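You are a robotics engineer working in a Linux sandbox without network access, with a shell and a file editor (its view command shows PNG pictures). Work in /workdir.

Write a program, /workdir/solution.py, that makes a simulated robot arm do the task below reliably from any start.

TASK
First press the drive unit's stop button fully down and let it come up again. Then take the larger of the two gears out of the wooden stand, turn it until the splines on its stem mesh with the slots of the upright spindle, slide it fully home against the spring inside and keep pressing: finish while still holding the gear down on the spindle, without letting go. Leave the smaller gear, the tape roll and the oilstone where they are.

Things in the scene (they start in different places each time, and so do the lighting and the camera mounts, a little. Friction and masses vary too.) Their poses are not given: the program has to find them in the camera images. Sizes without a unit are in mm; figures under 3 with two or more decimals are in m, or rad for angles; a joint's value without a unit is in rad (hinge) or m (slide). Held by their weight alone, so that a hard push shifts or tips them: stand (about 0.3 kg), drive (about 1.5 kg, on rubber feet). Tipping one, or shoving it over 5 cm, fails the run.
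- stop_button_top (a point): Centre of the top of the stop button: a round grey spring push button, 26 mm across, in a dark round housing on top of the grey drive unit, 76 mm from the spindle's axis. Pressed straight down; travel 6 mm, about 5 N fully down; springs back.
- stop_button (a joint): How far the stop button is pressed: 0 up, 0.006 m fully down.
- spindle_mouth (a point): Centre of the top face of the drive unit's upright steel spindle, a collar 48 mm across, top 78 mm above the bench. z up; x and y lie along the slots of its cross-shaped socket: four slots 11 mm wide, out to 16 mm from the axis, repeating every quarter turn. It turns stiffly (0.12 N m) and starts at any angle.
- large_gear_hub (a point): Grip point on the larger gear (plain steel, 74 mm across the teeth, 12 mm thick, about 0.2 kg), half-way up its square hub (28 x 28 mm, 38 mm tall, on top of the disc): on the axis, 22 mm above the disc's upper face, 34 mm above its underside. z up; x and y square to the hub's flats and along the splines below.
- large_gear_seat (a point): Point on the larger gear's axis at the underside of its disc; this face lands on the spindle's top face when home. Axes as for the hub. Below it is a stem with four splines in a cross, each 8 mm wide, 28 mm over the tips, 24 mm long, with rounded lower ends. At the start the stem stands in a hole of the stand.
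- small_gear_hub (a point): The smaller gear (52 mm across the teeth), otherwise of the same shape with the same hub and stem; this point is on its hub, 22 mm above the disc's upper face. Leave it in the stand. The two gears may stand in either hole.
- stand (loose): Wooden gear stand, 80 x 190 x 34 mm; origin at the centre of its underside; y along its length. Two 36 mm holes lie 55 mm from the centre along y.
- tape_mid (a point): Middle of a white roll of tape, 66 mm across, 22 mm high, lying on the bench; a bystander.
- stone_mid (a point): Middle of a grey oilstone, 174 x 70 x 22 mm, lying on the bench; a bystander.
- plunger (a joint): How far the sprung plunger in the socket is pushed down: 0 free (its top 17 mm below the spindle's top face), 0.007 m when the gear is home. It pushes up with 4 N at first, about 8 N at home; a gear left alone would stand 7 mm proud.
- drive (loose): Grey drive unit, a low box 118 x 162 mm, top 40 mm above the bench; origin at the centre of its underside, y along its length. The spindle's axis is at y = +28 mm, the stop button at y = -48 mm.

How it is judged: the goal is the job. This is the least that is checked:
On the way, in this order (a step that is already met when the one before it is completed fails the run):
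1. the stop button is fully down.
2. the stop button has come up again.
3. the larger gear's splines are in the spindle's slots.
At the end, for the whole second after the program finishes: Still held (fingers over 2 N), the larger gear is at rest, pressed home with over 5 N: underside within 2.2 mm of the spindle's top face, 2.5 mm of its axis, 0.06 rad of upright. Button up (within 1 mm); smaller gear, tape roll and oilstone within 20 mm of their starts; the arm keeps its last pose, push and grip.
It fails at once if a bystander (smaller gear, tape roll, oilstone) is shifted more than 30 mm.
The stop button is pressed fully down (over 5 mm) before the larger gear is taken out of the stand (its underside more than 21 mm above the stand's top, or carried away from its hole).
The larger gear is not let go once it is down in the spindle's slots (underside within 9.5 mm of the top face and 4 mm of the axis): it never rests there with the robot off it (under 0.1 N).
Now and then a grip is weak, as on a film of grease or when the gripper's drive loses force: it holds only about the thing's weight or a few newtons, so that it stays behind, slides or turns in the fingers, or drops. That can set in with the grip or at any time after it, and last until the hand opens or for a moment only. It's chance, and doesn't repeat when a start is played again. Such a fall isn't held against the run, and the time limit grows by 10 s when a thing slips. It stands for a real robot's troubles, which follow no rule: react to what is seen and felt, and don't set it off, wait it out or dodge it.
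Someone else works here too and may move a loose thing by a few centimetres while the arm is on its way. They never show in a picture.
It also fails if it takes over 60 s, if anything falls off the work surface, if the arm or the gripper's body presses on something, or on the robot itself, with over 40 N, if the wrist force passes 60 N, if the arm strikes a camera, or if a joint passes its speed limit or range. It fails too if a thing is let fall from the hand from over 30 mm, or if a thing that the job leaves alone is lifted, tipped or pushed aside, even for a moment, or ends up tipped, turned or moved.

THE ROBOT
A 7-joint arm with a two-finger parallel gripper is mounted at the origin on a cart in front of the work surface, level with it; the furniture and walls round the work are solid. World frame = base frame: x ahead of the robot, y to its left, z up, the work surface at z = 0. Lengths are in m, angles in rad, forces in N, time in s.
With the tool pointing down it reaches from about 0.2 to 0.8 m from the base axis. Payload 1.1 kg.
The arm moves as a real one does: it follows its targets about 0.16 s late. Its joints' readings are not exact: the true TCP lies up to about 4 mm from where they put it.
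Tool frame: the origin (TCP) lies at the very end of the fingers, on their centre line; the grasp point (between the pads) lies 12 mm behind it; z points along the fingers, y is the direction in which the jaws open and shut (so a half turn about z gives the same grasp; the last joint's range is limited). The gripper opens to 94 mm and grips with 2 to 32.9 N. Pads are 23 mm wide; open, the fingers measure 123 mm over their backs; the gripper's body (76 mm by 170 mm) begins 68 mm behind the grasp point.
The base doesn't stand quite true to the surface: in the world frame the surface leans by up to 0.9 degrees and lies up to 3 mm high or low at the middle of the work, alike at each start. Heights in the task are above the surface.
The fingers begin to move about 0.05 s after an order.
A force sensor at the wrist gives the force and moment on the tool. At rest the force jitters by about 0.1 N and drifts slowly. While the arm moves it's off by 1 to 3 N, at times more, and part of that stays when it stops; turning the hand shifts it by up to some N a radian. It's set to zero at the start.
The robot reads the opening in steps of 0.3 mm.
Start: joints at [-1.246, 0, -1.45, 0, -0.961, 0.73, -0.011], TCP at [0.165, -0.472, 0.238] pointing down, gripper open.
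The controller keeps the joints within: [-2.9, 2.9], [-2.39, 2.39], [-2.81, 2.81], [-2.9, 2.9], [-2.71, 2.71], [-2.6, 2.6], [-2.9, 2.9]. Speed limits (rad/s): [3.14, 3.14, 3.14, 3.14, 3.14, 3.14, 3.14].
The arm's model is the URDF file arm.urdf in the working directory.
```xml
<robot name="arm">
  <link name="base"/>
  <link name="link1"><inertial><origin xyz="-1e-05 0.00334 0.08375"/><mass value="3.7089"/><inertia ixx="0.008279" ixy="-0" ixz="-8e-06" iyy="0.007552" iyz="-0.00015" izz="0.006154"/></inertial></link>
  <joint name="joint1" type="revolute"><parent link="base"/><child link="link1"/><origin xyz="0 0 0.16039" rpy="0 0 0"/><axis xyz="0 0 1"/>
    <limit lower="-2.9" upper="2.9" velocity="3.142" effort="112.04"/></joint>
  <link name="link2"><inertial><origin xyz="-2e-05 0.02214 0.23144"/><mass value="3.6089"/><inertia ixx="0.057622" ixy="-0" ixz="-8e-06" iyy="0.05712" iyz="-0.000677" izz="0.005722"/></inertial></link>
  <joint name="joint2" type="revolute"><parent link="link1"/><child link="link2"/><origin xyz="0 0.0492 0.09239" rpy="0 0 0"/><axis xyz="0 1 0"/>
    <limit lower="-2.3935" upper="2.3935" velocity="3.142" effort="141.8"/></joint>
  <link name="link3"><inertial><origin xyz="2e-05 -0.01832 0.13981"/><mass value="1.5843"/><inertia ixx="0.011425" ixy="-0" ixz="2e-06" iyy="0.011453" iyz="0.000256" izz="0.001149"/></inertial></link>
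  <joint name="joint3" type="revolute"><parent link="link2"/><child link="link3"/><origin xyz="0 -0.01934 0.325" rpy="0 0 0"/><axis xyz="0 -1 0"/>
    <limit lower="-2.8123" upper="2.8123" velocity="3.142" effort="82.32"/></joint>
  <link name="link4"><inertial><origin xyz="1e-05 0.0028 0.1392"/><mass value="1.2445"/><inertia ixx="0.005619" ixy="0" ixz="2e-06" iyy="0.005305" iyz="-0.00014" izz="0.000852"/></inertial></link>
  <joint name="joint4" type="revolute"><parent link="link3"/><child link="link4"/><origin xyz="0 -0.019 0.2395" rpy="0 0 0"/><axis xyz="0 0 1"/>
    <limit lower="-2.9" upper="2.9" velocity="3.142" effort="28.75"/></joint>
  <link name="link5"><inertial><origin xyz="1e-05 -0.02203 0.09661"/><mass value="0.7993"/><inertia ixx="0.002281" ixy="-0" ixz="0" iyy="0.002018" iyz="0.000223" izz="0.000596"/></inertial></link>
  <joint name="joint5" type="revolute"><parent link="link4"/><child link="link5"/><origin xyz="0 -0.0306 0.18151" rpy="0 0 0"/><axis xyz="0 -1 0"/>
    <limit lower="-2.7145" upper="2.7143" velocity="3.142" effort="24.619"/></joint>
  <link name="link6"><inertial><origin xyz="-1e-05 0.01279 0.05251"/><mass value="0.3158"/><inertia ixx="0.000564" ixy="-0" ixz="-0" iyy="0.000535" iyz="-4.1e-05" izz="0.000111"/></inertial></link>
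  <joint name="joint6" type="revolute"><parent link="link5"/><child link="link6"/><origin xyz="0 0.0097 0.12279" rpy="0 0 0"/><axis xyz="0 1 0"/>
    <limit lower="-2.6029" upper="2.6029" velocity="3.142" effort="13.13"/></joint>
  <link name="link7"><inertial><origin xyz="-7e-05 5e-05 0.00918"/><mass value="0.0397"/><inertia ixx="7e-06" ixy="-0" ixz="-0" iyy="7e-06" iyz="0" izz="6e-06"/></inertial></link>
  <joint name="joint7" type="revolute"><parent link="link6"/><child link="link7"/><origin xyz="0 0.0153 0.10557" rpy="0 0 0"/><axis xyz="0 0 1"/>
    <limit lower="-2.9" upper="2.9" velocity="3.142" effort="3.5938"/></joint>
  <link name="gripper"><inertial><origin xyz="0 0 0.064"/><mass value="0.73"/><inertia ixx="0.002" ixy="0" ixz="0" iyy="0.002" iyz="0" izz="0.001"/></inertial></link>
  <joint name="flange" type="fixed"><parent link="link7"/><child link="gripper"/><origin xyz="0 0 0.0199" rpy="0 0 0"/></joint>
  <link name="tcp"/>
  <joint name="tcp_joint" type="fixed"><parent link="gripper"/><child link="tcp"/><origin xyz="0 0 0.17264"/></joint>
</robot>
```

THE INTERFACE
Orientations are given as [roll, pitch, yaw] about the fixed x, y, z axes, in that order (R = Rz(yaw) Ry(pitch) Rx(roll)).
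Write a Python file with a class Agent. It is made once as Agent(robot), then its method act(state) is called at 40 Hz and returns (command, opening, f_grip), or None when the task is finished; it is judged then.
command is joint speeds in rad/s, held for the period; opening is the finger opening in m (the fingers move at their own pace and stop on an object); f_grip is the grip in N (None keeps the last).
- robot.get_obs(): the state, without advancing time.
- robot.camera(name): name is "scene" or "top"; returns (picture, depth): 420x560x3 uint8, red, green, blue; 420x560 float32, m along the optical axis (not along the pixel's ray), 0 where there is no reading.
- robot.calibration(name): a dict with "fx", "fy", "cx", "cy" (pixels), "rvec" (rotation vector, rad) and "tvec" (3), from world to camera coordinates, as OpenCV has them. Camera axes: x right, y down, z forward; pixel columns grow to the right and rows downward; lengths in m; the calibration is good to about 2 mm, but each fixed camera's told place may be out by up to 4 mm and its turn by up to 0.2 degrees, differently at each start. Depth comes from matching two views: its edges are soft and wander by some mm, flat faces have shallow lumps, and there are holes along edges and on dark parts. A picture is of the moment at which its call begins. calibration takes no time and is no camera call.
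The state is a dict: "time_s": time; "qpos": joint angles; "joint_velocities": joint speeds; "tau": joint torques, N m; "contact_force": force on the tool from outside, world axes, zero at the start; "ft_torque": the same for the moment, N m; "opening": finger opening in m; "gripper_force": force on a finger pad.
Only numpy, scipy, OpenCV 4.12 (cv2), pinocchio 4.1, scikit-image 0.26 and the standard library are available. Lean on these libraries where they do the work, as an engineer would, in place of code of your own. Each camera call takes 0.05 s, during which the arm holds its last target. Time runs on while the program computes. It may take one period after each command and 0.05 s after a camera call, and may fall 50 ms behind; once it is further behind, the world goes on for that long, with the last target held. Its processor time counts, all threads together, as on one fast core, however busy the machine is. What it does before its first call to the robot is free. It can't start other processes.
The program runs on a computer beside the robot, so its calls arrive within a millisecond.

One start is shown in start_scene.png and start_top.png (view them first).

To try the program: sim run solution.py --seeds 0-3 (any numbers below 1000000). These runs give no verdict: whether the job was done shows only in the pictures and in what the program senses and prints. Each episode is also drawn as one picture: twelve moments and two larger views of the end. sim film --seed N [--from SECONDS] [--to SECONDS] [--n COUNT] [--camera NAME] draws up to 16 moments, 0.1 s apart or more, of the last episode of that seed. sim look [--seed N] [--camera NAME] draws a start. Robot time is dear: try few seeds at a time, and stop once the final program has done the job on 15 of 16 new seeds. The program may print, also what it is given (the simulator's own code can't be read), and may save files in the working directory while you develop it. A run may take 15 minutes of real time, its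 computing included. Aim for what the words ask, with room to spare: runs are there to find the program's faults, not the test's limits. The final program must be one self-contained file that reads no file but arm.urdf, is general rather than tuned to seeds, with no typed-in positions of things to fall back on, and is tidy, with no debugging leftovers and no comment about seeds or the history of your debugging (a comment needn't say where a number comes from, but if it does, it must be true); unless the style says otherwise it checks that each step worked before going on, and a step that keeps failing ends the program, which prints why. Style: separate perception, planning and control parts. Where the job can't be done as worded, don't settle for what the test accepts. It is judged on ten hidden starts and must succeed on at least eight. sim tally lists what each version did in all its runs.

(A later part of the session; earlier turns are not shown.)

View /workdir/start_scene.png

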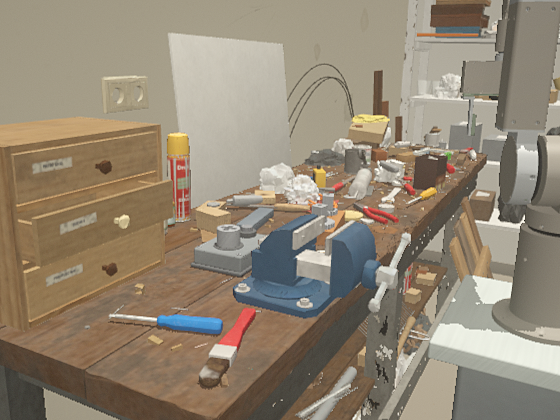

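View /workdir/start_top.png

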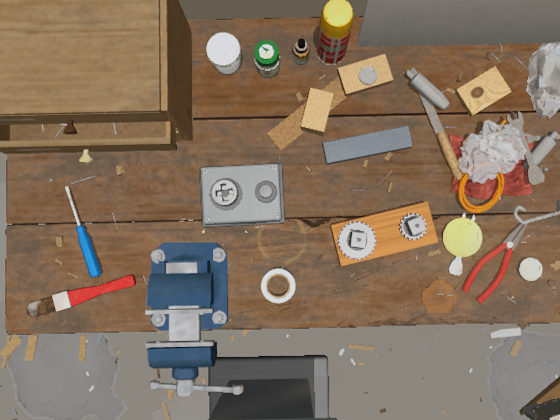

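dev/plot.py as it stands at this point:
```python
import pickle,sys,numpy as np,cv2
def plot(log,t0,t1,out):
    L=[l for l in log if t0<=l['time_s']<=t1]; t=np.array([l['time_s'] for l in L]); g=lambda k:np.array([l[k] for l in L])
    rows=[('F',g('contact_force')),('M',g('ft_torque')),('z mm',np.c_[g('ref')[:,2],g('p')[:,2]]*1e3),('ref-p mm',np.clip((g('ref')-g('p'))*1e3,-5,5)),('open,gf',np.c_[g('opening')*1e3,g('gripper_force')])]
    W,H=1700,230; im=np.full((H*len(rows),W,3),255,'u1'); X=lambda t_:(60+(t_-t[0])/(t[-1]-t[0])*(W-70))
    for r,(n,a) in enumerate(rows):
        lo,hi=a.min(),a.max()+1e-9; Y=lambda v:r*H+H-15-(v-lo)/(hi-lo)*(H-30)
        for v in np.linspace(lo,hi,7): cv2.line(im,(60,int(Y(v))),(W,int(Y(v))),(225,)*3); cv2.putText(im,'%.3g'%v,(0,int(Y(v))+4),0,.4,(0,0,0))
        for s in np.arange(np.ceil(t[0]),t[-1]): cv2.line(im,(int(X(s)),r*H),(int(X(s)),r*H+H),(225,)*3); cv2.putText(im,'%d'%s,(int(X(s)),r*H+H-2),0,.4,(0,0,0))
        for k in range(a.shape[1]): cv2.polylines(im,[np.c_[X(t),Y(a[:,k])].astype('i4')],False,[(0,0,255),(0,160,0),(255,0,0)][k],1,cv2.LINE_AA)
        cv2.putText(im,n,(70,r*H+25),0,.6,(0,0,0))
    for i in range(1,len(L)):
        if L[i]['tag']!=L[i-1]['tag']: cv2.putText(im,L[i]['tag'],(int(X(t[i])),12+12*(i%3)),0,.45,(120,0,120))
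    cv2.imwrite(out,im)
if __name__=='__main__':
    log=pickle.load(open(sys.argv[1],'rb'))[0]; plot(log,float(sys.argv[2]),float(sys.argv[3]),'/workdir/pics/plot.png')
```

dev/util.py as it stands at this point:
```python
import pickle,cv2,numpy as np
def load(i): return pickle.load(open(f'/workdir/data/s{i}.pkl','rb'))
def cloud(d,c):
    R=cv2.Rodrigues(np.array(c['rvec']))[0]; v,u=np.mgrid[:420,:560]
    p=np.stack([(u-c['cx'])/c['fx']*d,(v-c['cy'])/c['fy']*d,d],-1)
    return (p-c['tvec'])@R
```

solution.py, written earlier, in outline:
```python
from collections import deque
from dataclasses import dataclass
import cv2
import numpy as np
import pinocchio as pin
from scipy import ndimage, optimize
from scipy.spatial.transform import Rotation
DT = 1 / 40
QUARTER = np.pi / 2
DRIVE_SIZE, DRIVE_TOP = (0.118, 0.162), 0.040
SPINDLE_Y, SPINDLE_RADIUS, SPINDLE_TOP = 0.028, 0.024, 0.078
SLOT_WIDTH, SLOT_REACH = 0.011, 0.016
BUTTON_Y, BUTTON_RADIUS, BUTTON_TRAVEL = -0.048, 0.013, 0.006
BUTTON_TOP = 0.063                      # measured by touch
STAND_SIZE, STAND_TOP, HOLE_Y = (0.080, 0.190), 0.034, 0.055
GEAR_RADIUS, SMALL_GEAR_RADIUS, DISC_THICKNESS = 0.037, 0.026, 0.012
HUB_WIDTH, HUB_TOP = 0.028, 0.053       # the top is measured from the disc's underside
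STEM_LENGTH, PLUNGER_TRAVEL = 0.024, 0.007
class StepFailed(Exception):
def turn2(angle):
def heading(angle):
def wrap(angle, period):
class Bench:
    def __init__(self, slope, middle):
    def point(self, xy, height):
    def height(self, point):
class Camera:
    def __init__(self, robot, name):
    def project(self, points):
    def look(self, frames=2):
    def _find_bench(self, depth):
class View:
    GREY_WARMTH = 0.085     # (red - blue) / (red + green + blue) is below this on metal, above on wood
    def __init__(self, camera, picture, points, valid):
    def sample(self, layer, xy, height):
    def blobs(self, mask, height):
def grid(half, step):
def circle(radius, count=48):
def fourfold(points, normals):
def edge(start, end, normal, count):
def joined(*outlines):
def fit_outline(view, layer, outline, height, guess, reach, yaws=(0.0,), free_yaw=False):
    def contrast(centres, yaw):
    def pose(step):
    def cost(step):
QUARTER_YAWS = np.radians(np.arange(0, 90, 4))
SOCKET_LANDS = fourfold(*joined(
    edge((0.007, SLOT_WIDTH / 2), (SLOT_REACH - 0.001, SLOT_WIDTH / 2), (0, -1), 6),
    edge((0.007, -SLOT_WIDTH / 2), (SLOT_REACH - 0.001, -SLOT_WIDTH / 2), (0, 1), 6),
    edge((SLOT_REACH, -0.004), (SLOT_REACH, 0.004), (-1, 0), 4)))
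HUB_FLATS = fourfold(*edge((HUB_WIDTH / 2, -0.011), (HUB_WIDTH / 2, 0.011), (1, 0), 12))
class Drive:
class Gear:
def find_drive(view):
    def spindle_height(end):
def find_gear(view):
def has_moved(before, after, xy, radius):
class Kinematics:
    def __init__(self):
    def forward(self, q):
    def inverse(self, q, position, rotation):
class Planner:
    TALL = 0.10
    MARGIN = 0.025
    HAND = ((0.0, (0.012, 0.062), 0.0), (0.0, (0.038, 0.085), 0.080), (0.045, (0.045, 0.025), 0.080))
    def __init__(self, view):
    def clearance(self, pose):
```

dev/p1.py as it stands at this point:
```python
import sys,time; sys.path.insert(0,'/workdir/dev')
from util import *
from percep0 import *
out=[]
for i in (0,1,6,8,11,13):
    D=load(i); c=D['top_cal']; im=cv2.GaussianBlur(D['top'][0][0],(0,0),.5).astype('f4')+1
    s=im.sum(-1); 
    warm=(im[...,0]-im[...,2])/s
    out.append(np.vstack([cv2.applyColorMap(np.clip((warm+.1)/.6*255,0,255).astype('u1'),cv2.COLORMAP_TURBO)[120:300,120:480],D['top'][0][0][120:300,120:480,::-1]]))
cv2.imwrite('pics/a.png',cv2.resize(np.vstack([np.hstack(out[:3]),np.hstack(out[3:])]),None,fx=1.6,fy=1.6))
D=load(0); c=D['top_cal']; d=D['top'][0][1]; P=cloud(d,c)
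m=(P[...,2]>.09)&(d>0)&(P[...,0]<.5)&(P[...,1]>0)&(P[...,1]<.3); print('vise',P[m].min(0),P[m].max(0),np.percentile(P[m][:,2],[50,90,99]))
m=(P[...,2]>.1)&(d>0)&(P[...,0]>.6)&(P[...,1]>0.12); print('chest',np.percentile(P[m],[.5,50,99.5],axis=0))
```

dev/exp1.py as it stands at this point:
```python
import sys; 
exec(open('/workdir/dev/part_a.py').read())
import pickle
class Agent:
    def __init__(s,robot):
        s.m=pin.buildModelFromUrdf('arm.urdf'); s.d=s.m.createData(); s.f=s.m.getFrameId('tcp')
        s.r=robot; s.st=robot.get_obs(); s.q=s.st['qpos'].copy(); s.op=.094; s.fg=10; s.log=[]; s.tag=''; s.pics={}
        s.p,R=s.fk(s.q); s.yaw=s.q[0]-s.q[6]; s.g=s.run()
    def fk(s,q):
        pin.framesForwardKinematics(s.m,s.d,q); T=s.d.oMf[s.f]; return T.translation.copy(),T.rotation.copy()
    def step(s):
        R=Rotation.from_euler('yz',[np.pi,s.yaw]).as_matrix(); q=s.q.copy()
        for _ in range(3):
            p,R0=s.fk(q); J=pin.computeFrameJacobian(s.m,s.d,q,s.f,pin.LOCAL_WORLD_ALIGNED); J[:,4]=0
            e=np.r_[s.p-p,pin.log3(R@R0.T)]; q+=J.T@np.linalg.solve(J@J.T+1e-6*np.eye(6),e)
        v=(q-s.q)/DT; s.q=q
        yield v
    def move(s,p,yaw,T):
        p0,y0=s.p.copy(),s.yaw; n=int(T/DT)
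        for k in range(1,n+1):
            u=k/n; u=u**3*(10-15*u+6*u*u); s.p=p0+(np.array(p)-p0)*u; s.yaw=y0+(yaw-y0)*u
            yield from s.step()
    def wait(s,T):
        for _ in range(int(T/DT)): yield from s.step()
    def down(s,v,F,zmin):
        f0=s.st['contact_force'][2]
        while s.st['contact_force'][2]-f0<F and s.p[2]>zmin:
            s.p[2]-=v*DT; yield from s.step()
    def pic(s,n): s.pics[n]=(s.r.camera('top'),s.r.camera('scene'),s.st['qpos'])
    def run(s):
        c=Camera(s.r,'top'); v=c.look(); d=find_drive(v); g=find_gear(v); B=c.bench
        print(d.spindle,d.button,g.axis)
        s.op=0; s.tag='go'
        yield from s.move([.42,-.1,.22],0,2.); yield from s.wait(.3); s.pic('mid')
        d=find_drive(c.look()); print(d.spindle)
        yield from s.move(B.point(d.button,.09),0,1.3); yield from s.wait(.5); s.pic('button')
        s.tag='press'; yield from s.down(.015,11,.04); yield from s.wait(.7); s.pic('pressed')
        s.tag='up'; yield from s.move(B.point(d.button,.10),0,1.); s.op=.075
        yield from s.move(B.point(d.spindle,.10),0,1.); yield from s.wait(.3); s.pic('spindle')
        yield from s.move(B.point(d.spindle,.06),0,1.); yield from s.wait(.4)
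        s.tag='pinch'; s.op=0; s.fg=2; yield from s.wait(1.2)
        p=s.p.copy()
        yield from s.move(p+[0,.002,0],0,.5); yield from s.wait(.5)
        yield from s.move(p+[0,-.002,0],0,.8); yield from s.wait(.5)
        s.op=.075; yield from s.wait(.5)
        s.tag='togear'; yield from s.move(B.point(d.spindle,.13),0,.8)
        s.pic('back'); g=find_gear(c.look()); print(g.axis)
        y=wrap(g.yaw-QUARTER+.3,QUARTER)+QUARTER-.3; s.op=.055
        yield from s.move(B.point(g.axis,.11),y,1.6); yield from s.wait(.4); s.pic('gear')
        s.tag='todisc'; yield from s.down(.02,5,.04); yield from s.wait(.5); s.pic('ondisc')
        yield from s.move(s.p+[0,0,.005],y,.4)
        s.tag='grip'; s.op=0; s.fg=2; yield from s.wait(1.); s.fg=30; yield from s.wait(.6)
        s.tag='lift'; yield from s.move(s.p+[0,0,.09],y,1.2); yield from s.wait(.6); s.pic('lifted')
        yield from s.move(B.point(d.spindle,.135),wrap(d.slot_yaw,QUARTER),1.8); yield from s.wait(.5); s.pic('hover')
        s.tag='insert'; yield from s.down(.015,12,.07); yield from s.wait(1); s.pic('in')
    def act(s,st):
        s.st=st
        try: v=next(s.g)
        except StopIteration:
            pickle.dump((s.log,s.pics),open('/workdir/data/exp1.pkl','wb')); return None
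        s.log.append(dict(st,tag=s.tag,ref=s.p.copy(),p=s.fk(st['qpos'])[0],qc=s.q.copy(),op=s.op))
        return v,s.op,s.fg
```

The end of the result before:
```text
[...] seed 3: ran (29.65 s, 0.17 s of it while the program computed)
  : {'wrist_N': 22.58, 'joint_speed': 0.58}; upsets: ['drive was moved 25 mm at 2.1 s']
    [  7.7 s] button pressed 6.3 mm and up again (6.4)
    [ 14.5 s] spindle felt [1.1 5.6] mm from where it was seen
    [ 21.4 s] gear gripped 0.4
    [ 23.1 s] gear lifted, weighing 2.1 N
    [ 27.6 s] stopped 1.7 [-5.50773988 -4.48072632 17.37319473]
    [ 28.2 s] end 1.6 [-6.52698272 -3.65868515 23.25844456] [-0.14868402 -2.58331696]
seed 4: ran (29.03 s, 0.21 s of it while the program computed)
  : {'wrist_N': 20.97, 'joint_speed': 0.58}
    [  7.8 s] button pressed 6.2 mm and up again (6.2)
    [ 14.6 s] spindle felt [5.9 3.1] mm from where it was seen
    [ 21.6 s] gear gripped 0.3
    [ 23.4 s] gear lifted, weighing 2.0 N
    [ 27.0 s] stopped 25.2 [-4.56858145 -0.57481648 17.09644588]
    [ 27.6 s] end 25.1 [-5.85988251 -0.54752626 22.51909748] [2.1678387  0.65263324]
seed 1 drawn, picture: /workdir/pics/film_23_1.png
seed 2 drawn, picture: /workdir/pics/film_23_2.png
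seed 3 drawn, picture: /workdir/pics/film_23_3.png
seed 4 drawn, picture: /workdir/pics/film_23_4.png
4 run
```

```bash
cd /workdir; cat > dev/show.py <<'E'
import pickle,numpy as np,sys
np.set_printoptions(precision=2,suppress=True,linewidth=220)
log=pickle.load(open(f'/workdir/data/run{sys.argv[1]}.pkl','rb'))[0]; a,b,k=float(sys.argv[2]),float(sys.argv[3]),int(sys.argv[4])
for l in log[::k]:
    if a<=l['time_s']<=b: print('%.2f'%l['time_s'],l['tag'],(l['ref']*1e3).round(1),(l['p']*1e3).round(1),'%.3f'%l['yaw'],l['contact_force'].round(1),l['ft_torque'].round(3),'%.1f %.1f'%(l['opening']*1e3,l['gripper_force']))
E
python dev/show.py 4 19.6 27.6 5; python dev/plot.py data/run4.pkl 0 60
```

View /workdir/pics/plot.png

View /workdir/pics/film_23_4.png

```text
19.61 push_down [ 518.4 -264.9   53. ] [ 518.9 -265.4   59.9] -0.169 [ 3.  -1.1  0.1] [-0.04 -0.09 -0.02] 53.9 0.0
19.73 lower [ 518.4 -264.9   53. ] [ 518.8 -265.4   55.6] -0.169 [ 2.8 -1.3 -0. ] [-0.04 -0.08 -0.03] 53.9 0.0
19.86 lower [ 518.4 -264.9   53. ] [ 518.7 -265.3   53.8] -0.169 [ 2.8 -1.   0.2] [-0.04 -0.08 -0.03] 53.9 0.0
19.98 grasp_gear [ 518.4 -264.9   53. ] [ 518.9 -265.4   53.8] -0.169 [ 2.9 -0.9  0.2] [-0.04 -0.08 -0.02] 52.7 0.0
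20.11 grasp_gear [ 518.4 -264.9   53. ] [ 519.1 -265.    53.8] -0.169 [ 2.8 -0.9  0. ] [-0.03 -0.08 -0.03] 47.1 0.0
20.23 close [ 518.4 -264.9   53. ] [ 519.1 -265.    53.8] -0.169 [ 3.  -1.1  0.4] [-0.04 -0.08 -0.03] 40.8 0.0
20.36 close [ 518.4 -264.9   53. ] [ 519.1 -264.9   53.8] -0.169 [ 2.7 -0.8  1.1] [ 0.07 -0.08 -0.02] 28.0 2.0
20.48 close [ 518.4 -264.9   53. ] [ 519.1 -264.9   53.8] -0.169 [ 3.  -0.9  0.7] [ 0.05 -0.08 -0.03] 28.0 2.0
20.61 wait [ 518.4 -264.9   53. ] [ 519.1 -264.9   53.8] -0.169 [ 2.7 -0.6  0.6] [ 0.05 -0.07 -0.03] 28.0 2.0
20.73 push_down [ 518.4 -264.9   51.9] [ 519.1 -264.9   53.8] -0.169 [ 2.9 -0.7  0.6] [ 0.05 -0.07 -0.03] 28.0 2.0
20.86 push_down [ 518.4 -264.9   50. ] [ 519.3 -265.    53.8] -0.169 [ 2.4 -0.4  1.5] [ 0.09  0.05 -0.02] 28.0 2.0
20.98 push_down [ 518.4 -264.9   48.3] [ 519.8 -265.3   52.9] -0.169 [2.  0.4 4.4] [ 0.27  0.07 -0.02] 28.0 2.0
21.11 push_down [ 518.4 -264.9   46.7] [ 519.9 -265.3   50.7] -0.169 [3.2 0.1 4.6] [ 0.25 -0.19 -0.02] 28.0 2.0
21.23 push_down [ 518.4 -264.9   45.1] [ 519.7 -265.2   48.6] -0.169 [ 3.3 -0.9  4.6] [ 0.05 -0.17 -0.02] 28.0 2.0
21.36 push_down [ 518.4 -264.9   43.5] [ 519.5 -265.1   46.8] -0.169 [ 2.9 -1.2  4.3] [-0.06 -0.13 -0.02] 28.0 2.0
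21.48 close [ 518.4 -264.9   42.9] [ 519.5 -265.1   46.3] -0.169 [ 0.7 -0.2 13.6] [ 0.34  0.23 -0.04] 27.7 37.4
21.61 close [ 518.4 -264.9   42.9] [ 519.5 -265.1   46.3] -0.169 [-0.5  0.2 14.7] [ 0.48  0.44 -0.03] 27.7 37.5
21.73 rise [ 518.4 -264.9   43.5] [ 519.5 -265.1   46.3] -0.169 [-0.3  0.3 14.7] [ 0.51  0.49 -0.01] 27.7 37.5
21.86 rise [ 518.4 -264.9   46.5] [ 519.5 -265.1   46.3] -0.169 [-0.3  0.6 14.7] [ 0.51  0.49 -0.01] 27.7 37.5
21.98 rise [ 518.4 -264.9   51.3] [ 519.5 -265.1   46.3] -0.169 [ 0.1 -0.1 14.4] [ 0.42  0.35 -0.01] 27.7 37.4
22.11 rise [ 518.4 -264.9   55.8] [ 519.2 -265.    46.3] -0.169 [ 5.4 -2.5  9.3] [-0.16 -0.64 -0.05] 27.7 36.7
22.23 rise [ 518.4 -264.9   58.1] [ 516.5 -263.6   46.7] -0.169 [ 4.1 -1.8 -2.4] [-0.24 -0.23 -0.04] 28.0 33.6
22.36 rise [ 518.4 -264.9   58.3] [ 515.3 -263.    49.6] -0.169 [ 3.7 -2.1 -2.5] [-0.28 -0.16 -0.04] 28.0 33.6
22.48 rise [ 518.4 -264.9   63.4] [ 515.5 -263.    53. ] -0.169 [ 2.9 -1.  -2.2] [-0.1  -0.08 -0.03] 28.0 33.7
22.61 rise [ 518.4 -264.9   81.1] [ 516.6 -263.6   58.7] -0.169 [ 3.5 -1.2 -3.1] [-0.05 -0.09 -0.03] 28.0 33.7
22.73 rise [ 518.4 -264.9  107.4] [ 517.4 -264.    73.1] -0.169 [ 2.8 -1.3 -2.2] [-0.05 -0.09 -0.03] 28.0 33.7
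22.86 rise [ 518.4 -264.9  131.5] [ 518.5 -264.6   97.6] -0.168 [ 2.2 -1.7 -2.1] [-0.06 -0.08 -0.04] 28.0 33.7
22.98 rise [ 518.4 -264.9  144.3] [ 519.3 -264.9  123.3] -0.168 [ 2.7 -1.8 -1.8] [-0.05 -0.08 -0.03] 28.0 33.7
23.11 rise [ 518.4 -264.9  146. ] [ 519.8 -265.2  141. ] -0.168 [ 2.8 -1.1 -1.3] [-0.04 -0.08 -0.03] 28.0 33.7
23.23 wait [ 518.4 -264.9  146. ] [ 519.4 -265.   146.3] -0.168 [ 3.  -1.1 -1.4] [-0.05 -0.09 -0.03] 28.0 33.7
23.36 wait [ 518.4 -264.9  146. ] [ 518.8 -264.7  146.3] -0.169 [ 2.8 -1.2 -1.7] [-0.05 -0.08 -0.03] 28.0 33.7
23.53 move [ 518.5 -264.5  146. ] [ 518.7 -264.6  146.3] -0.169 [ 2.5 -1.3 -1.8] [-0.05 -0.08 -0.03] 28.0 33.7
23.66 move [ 520.2 -257.1  146. ] [ 518.7 -264.6  146.3] -0.170 [ 2.7 -1.4 -2. ] [-0.05 -0.07 -0.02] 28.0 33.7
23.78 move [ 525. -236.  146.] [ 520.2 -261.9  147.6] -0.172 [ 2.6 -2.2 -2.6] [-0.12 -0.03 -0.03] 28.0 33.7
23.91 move [ 533.3 -199.7  146. ] [ 525.6 -246.8  150.7] -0.167 [ 3.4 -2.4 -2.1] [-0.15 -0.06 -0.02] 28.0 33.7
24.03 move [ 544.5 -150.5  146. ] [ 532.3 -216.3  150.3] -0.157 [ 3.6 -1.5 -1.7] [-0.13 -0.06 -0.04] 28.0 33.7
24.16 move [557.5 -94.  146. ] [ 542.6 -172.8  150.5] -0.142 [ 4.1 -1.6 -2.2] [-0.12 -0.06 -0.03] 28.0 33.7
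24.28 move [570.5 -36.8 146. ] [ 555.  -119.7  150.6] -0.124 [ 3.4 -1.6 -1.5] [-0.08 -0.18 -0.03] 28.0 33.7
24.41 move [582.2  14.2 146. ] [565.9 -62.6 150.8] -0.103 [ 3.1 -1.  -2.7] [-0.01 -0.04 -0.03] 28.0 33.7
24.53 move [591.1  53.2 146. ] [578.4  -9.  151.7] -0.083 [ 2.9 -0.3 -2.3] [ 0.01 -0.11 -0.03] 28.0 33.7
24.66 move [596.5  77.1 146. ] [588.2  35.4 151.6] -0.066 [ 3.5  0.8 -2.1] [ 0.05 -0.11 -0.03] 28.0 33.7
24.78 move [598.7  86.7 146. ] [594.7  66.3 151.3] -0.054 [ 3.9 -0.5 -1.9] [ 0.05 -0.1  -0.03] 28.0 33.7
24.91 move [599.   87.7 142.9] [598.1  82.4 150.4] -0.048 [ 3.2 -0.8 -2.2] [ 0.02 -0.1  -0.03] 28.0 33.7
25.03 move [599.   87.7 138.2] [598.6  86.9 147.1] -0.047 [ 3.3 -1.3 -2.2] [-0.02 -0.09 -0.04] 28.0 33.7
25.16 wait [599.   87.7 138. ] [600.1  87.4 143.3] -0.048 [ 3.8 -1.1 -2.1] [-0.04 -0.11 -0.03] 28.0 33.7
25.33 wait [599.   87.7 138. ] [601.   87.5 141.6] -0.048 [ 3.2 -1.2 -2.1] [-0.04 -0.08 -0.03] 28.0 33.7
25.46 push_down [599.   87.7 136.4] [601.2  87.5 141.4] -0.048 [ 3.3 -1.2 -2. ] [-0.05 -0.09 -0.03] 28.0 33.7
25.58 push_down [599.   87.7 133.6] [600.7  87.5 139.6] -0.048 [ 3.4 -0.9 -1.7] [-0.04 -0.09 -0.04] 28.0 33.7
25.71 push_down [599.   87.7 130.9] [600.   87.4 136.1] -0.048 [ 3.8 -1.  -2. ] [-0.04 -0.1  -0.03] 28.0 33.7
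25.83 push_down [599.   87.7 128.1] [599.7  87.3 132.9] -0.048 [ 3.7 -1.2 -2. ] [-0.04 -0.1  -0.03] 28.0 33.7
25.96 push_down [599.   87.7 125.4] [599.5  88.1 130. ] -0.047 [ 3.7 -1.  -1.7] [-0.03 -0.1  -0.04] 28.0 33.7
26.08 push_down [599.   87.7 122.6] [599.4  88.2 127.3] -0.047 [ 3.5 -0.9 -1.6] [-0.03 -0.09 -0.03] 28.0 33.7
26.21 push_down [599.   87.7 119.9] [599.4  88.2 124.5] -0.047 [ 3.3 -1.1 -2.2] [-0.05 -0.1  -0.04] 28.0 33.7
26.33 push_down [599.   87.7 117.1] [599.4  88.2 121.8] -0.047 [ 2.8 -1.2 -2.4] [-0.05 -0.09 -0.03] 28.0 33.7
26.46 push_down [599.   87.7 114.4] [599.4  88.2 119. ] -0.047 [ 2.9 -1.  -2. ] [-0.03 -0.09 -0.03] 28.0 33.7
26.58 push_down [599.   87.7 111.6] [599.4  88.2 116.2] -0.047 [ 3.6 -1.1 -1.9] [-0.05 -0.09 -0.04] 28.0 33.7
26.71 push_down [598.9  87.7 109.5] [599.8  88.2 115.3] -0.047 [ 1.4 -1.4  7. ] [-0.09  0.35 -0.02] 27.7 34.3
26.83 wait [598.9  87.7 108.7] [600.6  88.3 115.2] -0.047 [-0.7 -1.5 12.9] [-0.09  0.65 -0.01] 27.7 34.7
26.96 push_down [598.9  87.7 108.6] [601.   88.4 115.2] -0.047 [-1.1 -1.6 15.1] [-0.13  0.77 -0.01] 27.7 34.8
27.08 push_down [598.6  87.7 108.3] [601.1  88.4 115.1] -0.047 [-1.3 -1.6 16.4] [-0.14  0.85 -0.01] 27.7 34.9
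27.21 wait [598.5  87.7 108.2] [601.1  88.4 115.1] -0.047 [-1.8 -1.8 19.6] [-0.12  0.94 -0.  ] 27.7 35.1
27.33 wait [598.5  87.7 108.2] [601.1  88.4 115.1] -0.047 [-2.1 -1.7 20.3] [-0.12  0.99 -0.01] 27.7 35.2
27.46 wait [598.5  87.7 108.2] [601.1  88.4 115.1] -0.047 [-2.2 -1.8 20.7] [-0.12  1.   -0.01] 27.7 35.2
27.58 wait [598.5  87.7 108.2] [601.1  88.4 115.1] -0.047 [-2.2 -1.7 20.7] [-0.12  1.01 -0.01] 27.7 35.2
```

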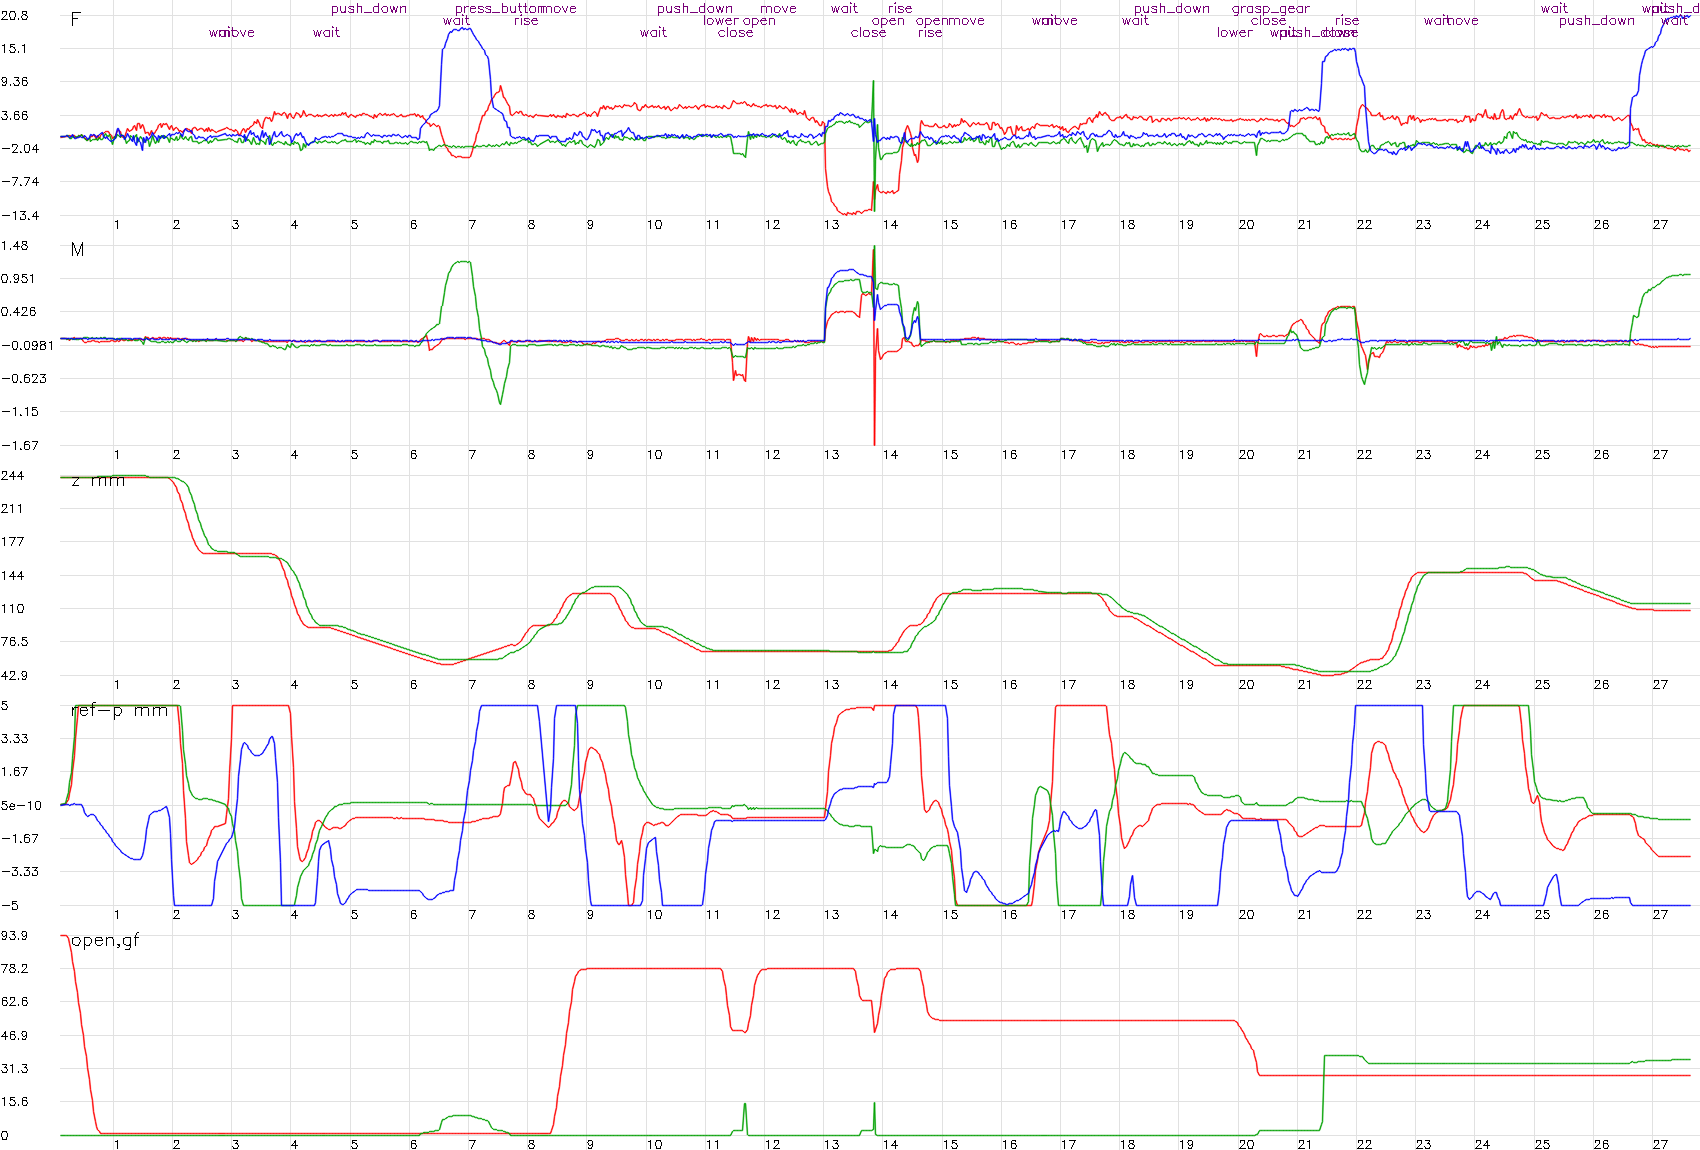

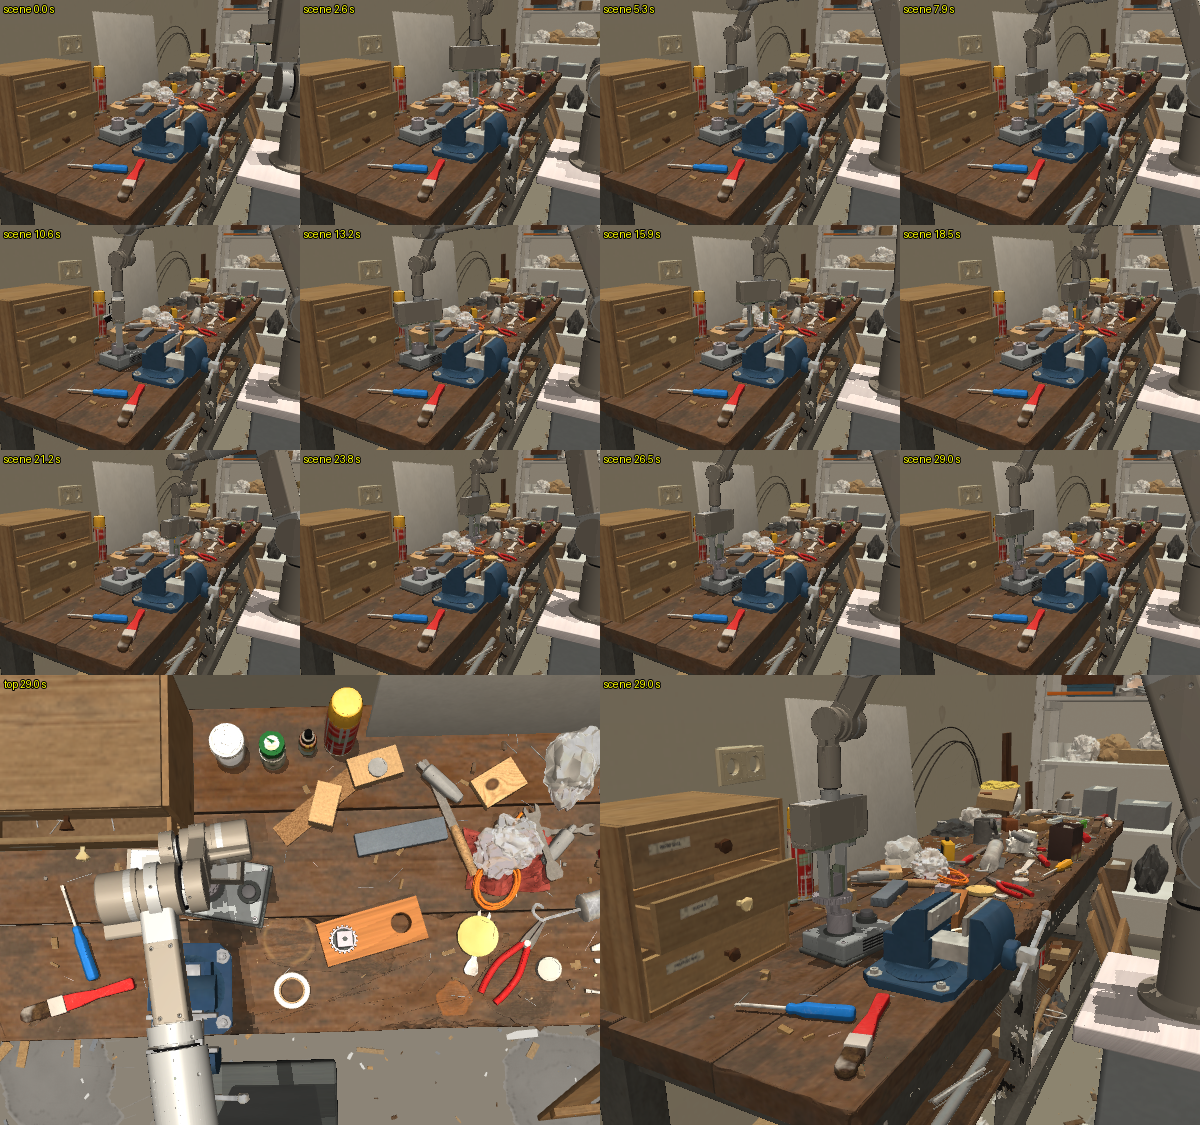

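```bash
cd /workdir; python dev/show.py 4 12.6 14.6 6; cat > dev/obs.py <<'E'
import sys; sys.path.insert(0,'/workdir'); sys.path.insert(0,'/workdir/dev')
from util import *; from solution import *
class R:
    def __init__(s,D): s.D=D; s.k=0
    def calibration(s,n): return s.D[n+'_cal']
    def camera(s,n): s.k+=1; return s.D[n][s.k%len(s.D[n])]
D=load(4); c=Camera(R(D),'top'); v=c.look(); d=find_drive(v); P=Planner(v)
im=np.full((800,800,3),255,'u1'); f=lambda p:(int((.4-p[1])*2000),int((.8-p[0])*2000))
m=v.valid&(v.height>.03)
col=cv2.applyColorMap(np.clip(v.height/.32*255,0,255).astype('u1'),cv2.COLORMAP_TURBO)
for i in np.argsort(v.height[m]): pass
pts=v.points[m]; cc=col[m]
for i in np.argsort(pts[:,2]): cv2.circle(im,f(pts[i]),2,tuple(int(x) for x in cc[i]),-1)
for x in np.arange(.4,.8,.05): cv2.putText(im,'%.2f'%x,f((x,.4)),0,.4,(0,0,0))
for y in np.arange(0,.4,.05): cv2.putText(im,'%.2f'%y,f((.405,y)),0,.4,(0,0,0))
log=pickle.load(open('/workdir/data/run4.pkl','rb'))[0]; l=[l for l in log if l['time_s']>13.0][0]
print(l['yaw'],P.clearance(np.r_[l['p'],l['yaw']]))
for a,h,u in P.HAND:
    q=np.array([[a+h[0],h[1]],[a+h[0],-h[1]],[a-h[0],-h[1]],[a-h[0],h[1]]])@turn2(l['yaw']).T+l['p'][:2]; cv2.polylines(im,[np.array([f(x) for x in q])],True,(0,0,0))
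cv2.imwrite('/workdir/pics/a.png',np.hstack([im,cv2.resize(D['top'][0][0][60:260,60:260,::-1],None,fx=4,fy=4)]))
E
python dev/obs.py; sim film --seed 4 --from 12.4 --to 14.2 --n 4 --camera scene
```

View /workdir/pics/a.png

```text
12.66 move [599.   87.7  67. ] [599.6  87.9  67.8] -0.006 [ 3.7 -0.9  0.2] [-0.05 -0.1  -0.03] 78.1 0.0
12.81 move [599.   87.7  67. ] [599.6  87.9  67.8] -0.265 [ 3.2 -1.3  0.2] [-0.04 -0.08 -0.03] 78.1 0.0
12.96 move [599.   87.7  67. ] [599.6  87.9  67.8] -0.462 [ 1.9 -1.2  0. ] [-0.04 -0.05 -0.02] 78.1 0.0
13.11 wait [599.   87.7  67. ] [596.5  88.2  66.9] -0.555 [-10.3   1.6   2.6] [0.34 0.74 0.88] 78.1 0.0
13.26 wait [599.   87.7  67. ] [594.5  88.7  66.3] -0.581 [-12.8   2.5   3.5] [0.41 0.9  1.06] 78.1 0.0
13.41 wait [599.   87.7  67. ] [594.2  88.8  66.2] -0.585 [-13.    2.3   4. ] [0.43 0.92 1.08] 78.1 0.0
13.56 close [599.   87.7  67. ] [594.1  88.8  66.1] -0.586 [-12.9   2.    3.3] [0.37 0.93 1.05] 73.6 0.0
13.71 close [599.   87.7  67. ] [594.1  88.8  66.1] -0.587 [-12.6   2.5   2.8] [0.69 0.73 0.99] 63.2 2.0
13.86 open [599.   87.7  67. ] [593.5  89.9  65.9] -0.592 [-10.8 -12.9   3.1] [-1.67  1.48  0.29] 48.0 15.1
14.01 open [599.   87.7  67. ] [593.5  89.8  65.9] -0.592 [-9.5 -3.2 -0.3] [-0.25  0.88  0.5 ] 70.0 0.0
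14.16 rise [599.   87.7  68.9] [593.5  89.9  65.9] -0.592 [-9.3 -2.9 -0.3] [-0.2   0.86  0.54] 77.8 0.0
14.31 rise [599.   87.7  82.4] [593.3  89.8  65.9] -0.592 [-4.2 -1.  -1.1] [-0.13  0.48  0.33] 78.1 0.0
14.46 rise [599.   87.7  92.6] [592.3  89.7  70.6] -0.596 [ 0.5 -1.7 -0.4] [-0.06  0.05  0.06] 78.1 0.0
-0.5067839298148747 0.0
picture: /workdir/pics/part_0_4.png
```

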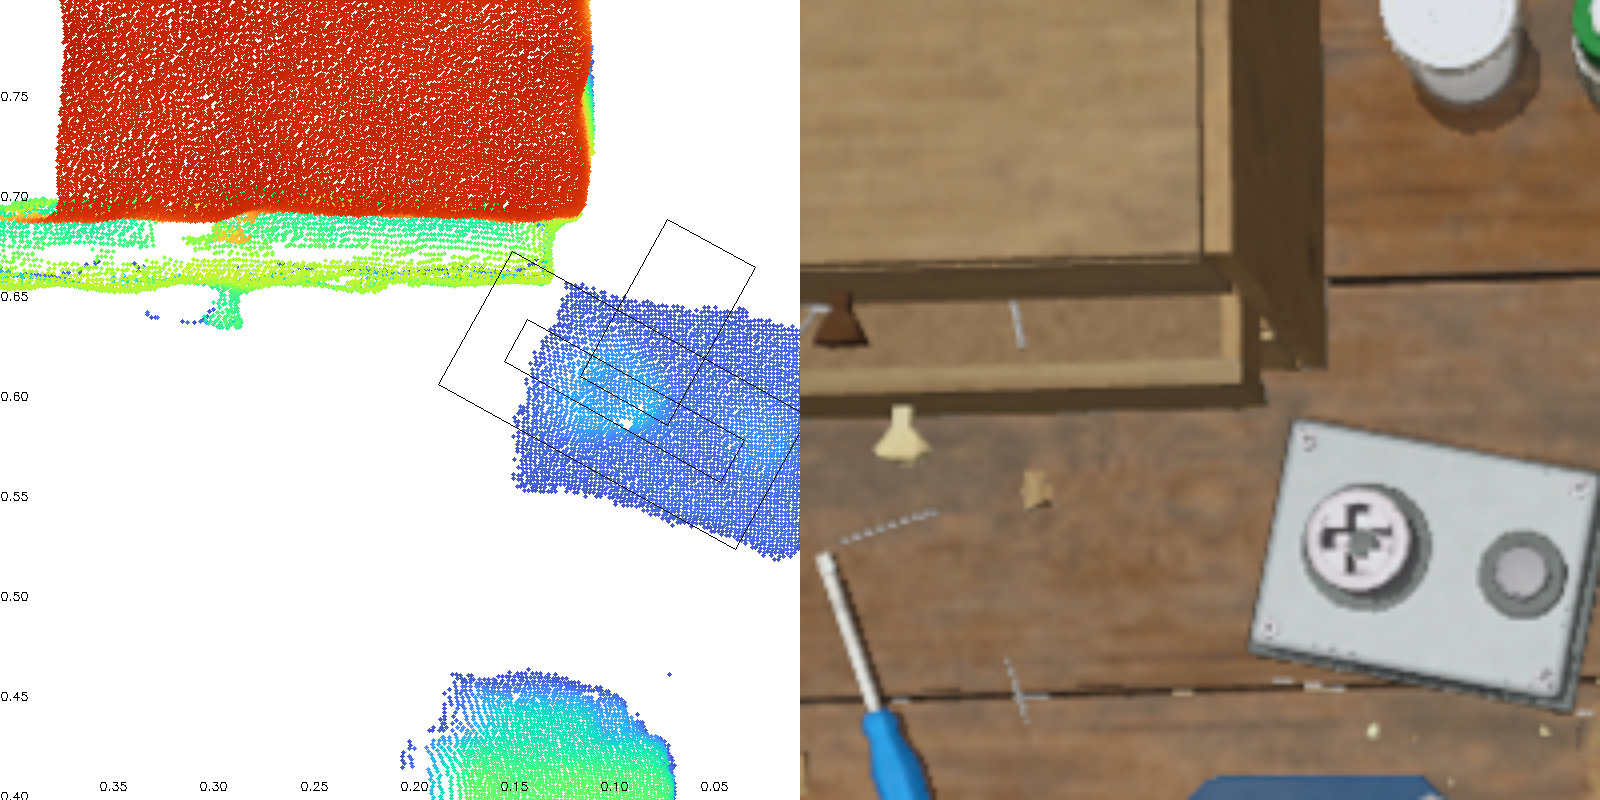

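```bash
cd /workdir; cat > dev/geo.py <<'E'
import sys; sys.path.insert(0,'/workdir'); sys.path.insert(0,'/workdir/dev')
from util import *; from solution import *
class R:
    def __init__(s,D): s.D=D; s.k=0
    def calibration(s,n): return s.D[n+'_cal']
    def camera(s,n): s.k+=1; return s.D[n][s.k%len(s.D[n])]
D=load(0); K=Kinematics(); cs=Camera(R(D),'scene'); ct=Camera(R(D),'top')
log,p=pickle.load(open('/workdir/data/exp1.pkl','rb'))
def box(im,c,pos,Rm,lo,hi,o,s,col):
    P=np.array([[x,y,z] for x in (lo[0],hi[0]) for y in (lo[1],hi[1]) for z in (lo[2],hi[2])])@Rm.T+pos
    q=((c.project(P)-o+.5)*s).astype(int)
    for i in range(8):
        for b in (1,2,4):
            if not i&b: cv2.line(im,tuple(q[i]),tuple(q[i|b]),col,1)
T=[]
for n,c,k in (('ondisc',cs,1),('gear',cs,1),('pressed',cs,1),('mid',ct,0),('gear',ct,0),('in',cs,1)):
    pos,Rm=K.forward(p[n][2]); ctr=c.project(pos-Rm[:,2]*.1); o=np.clip((ctr-70).astype(int),0,[420,280])
    im=cv2.resize(p[n][k][0][o[1]:o[1]+140,o[0]:o[0]+140,::-1],None,fx=4,fy=4,interpolation=cv2.INTER_CUBIC)
    box(im,c,pos,Rm,(-.038,-.085,-.1726),(.038,.085,-.08),o,4,(0,0,255)); box(im,c,pos,Rm,(-.09,-.025,-.1726),(-.038,.025,-.08),o,4,(0,255,0)); T.append(im)
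cv2.imwrite('/workdir/pics/a.png',np.vstack([np.hstack(T[:3]),np.hstack(T[3:])]))
im=cv2.resize(D['scene'][0][0][100:340,0:300,::-1],None,fx=4,fy=4,interpolation=cv2.INTER_CUBIC)
for z in (.17,.18,.19,.2):
    q=((cs.project(np.array([[.655,.13,z],[.655,.45,z]]))-(0,100)+.5)*4).astype(int); cv2.line(im,tuple(q[0]),tuple(q[1]),(0,0,255)); cv2.putText(im,str(z),tuple(q[0]),0,.4,(0,255,255))
cv2.imwrite('/workdir/pics/b.png',im)
for i in range(16):
    c=Camera(R(load(i)),'top'); v=c.look(); P=v.points; m=v.valid&(P[...,0]>.63)&(P[...,0]<.672)&(P[...,1]>.12)&(P[...,1]<.25)&(v.height>.1)
    print(i,np.percentile(v.height[m],[50,90,99]).round(3),np.percentile(P[m][:,0],2).round(3),np.percentile(P[m][:,1],.5).round(3),find_drive(v).spindle.round(3))
E
python dev/geo.py
```

View /workdir/pics/a.png

View /workdir/pics/b.png

```text
0 [0.162 0.173 0.176] 0.661 0.13 [0.595 0.059]
1 [0.163 0.172 0.176] 0.655 0.133 [0.571 0.144]
2 [0.163 0.174 0.177] 0.661 0.127 [0.579 0.063]
3 [0.165 0.174 0.177] 0.66 0.125 [0.562 0.052]
4 [0.163 0.173 0.178] 0.655 0.124 [0.599 0.088]
5 [0.163 0.174 0.179] 0.657 0.122 [0.593 0.093]
6 [0.162 0.173 0.177] 0.658 0.124 [0.583 0.067]
7 [0.167 0.175 0.178] 0.659 0.129 [0.589 0.089]
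8 [0.162 0.174 0.178] 0.657 0.123 [0.568 0.144]
9 [0.159 0.175 0.181] 0.662 0.137 [0.596 0.062]
10 [0.166 0.175 0.179] 0.658 0.122 [0.603 0.053]
11 [0.165 0.174 0.177] 0.654 0.124 [0.565 0.085]
12 [0.162 0.172 0.176] 0.658 0.127 [0.574 0.142]
13 [0.164 0.174 0.177] 0.658 0.124 [0.599 0.13 ]
14 [0.161 0.171 0.176] 0.656 0.134 [0.586 0.075]
15 [0.166 0.175 0.179] 0.658 0.129 [0.592 0.127]
```

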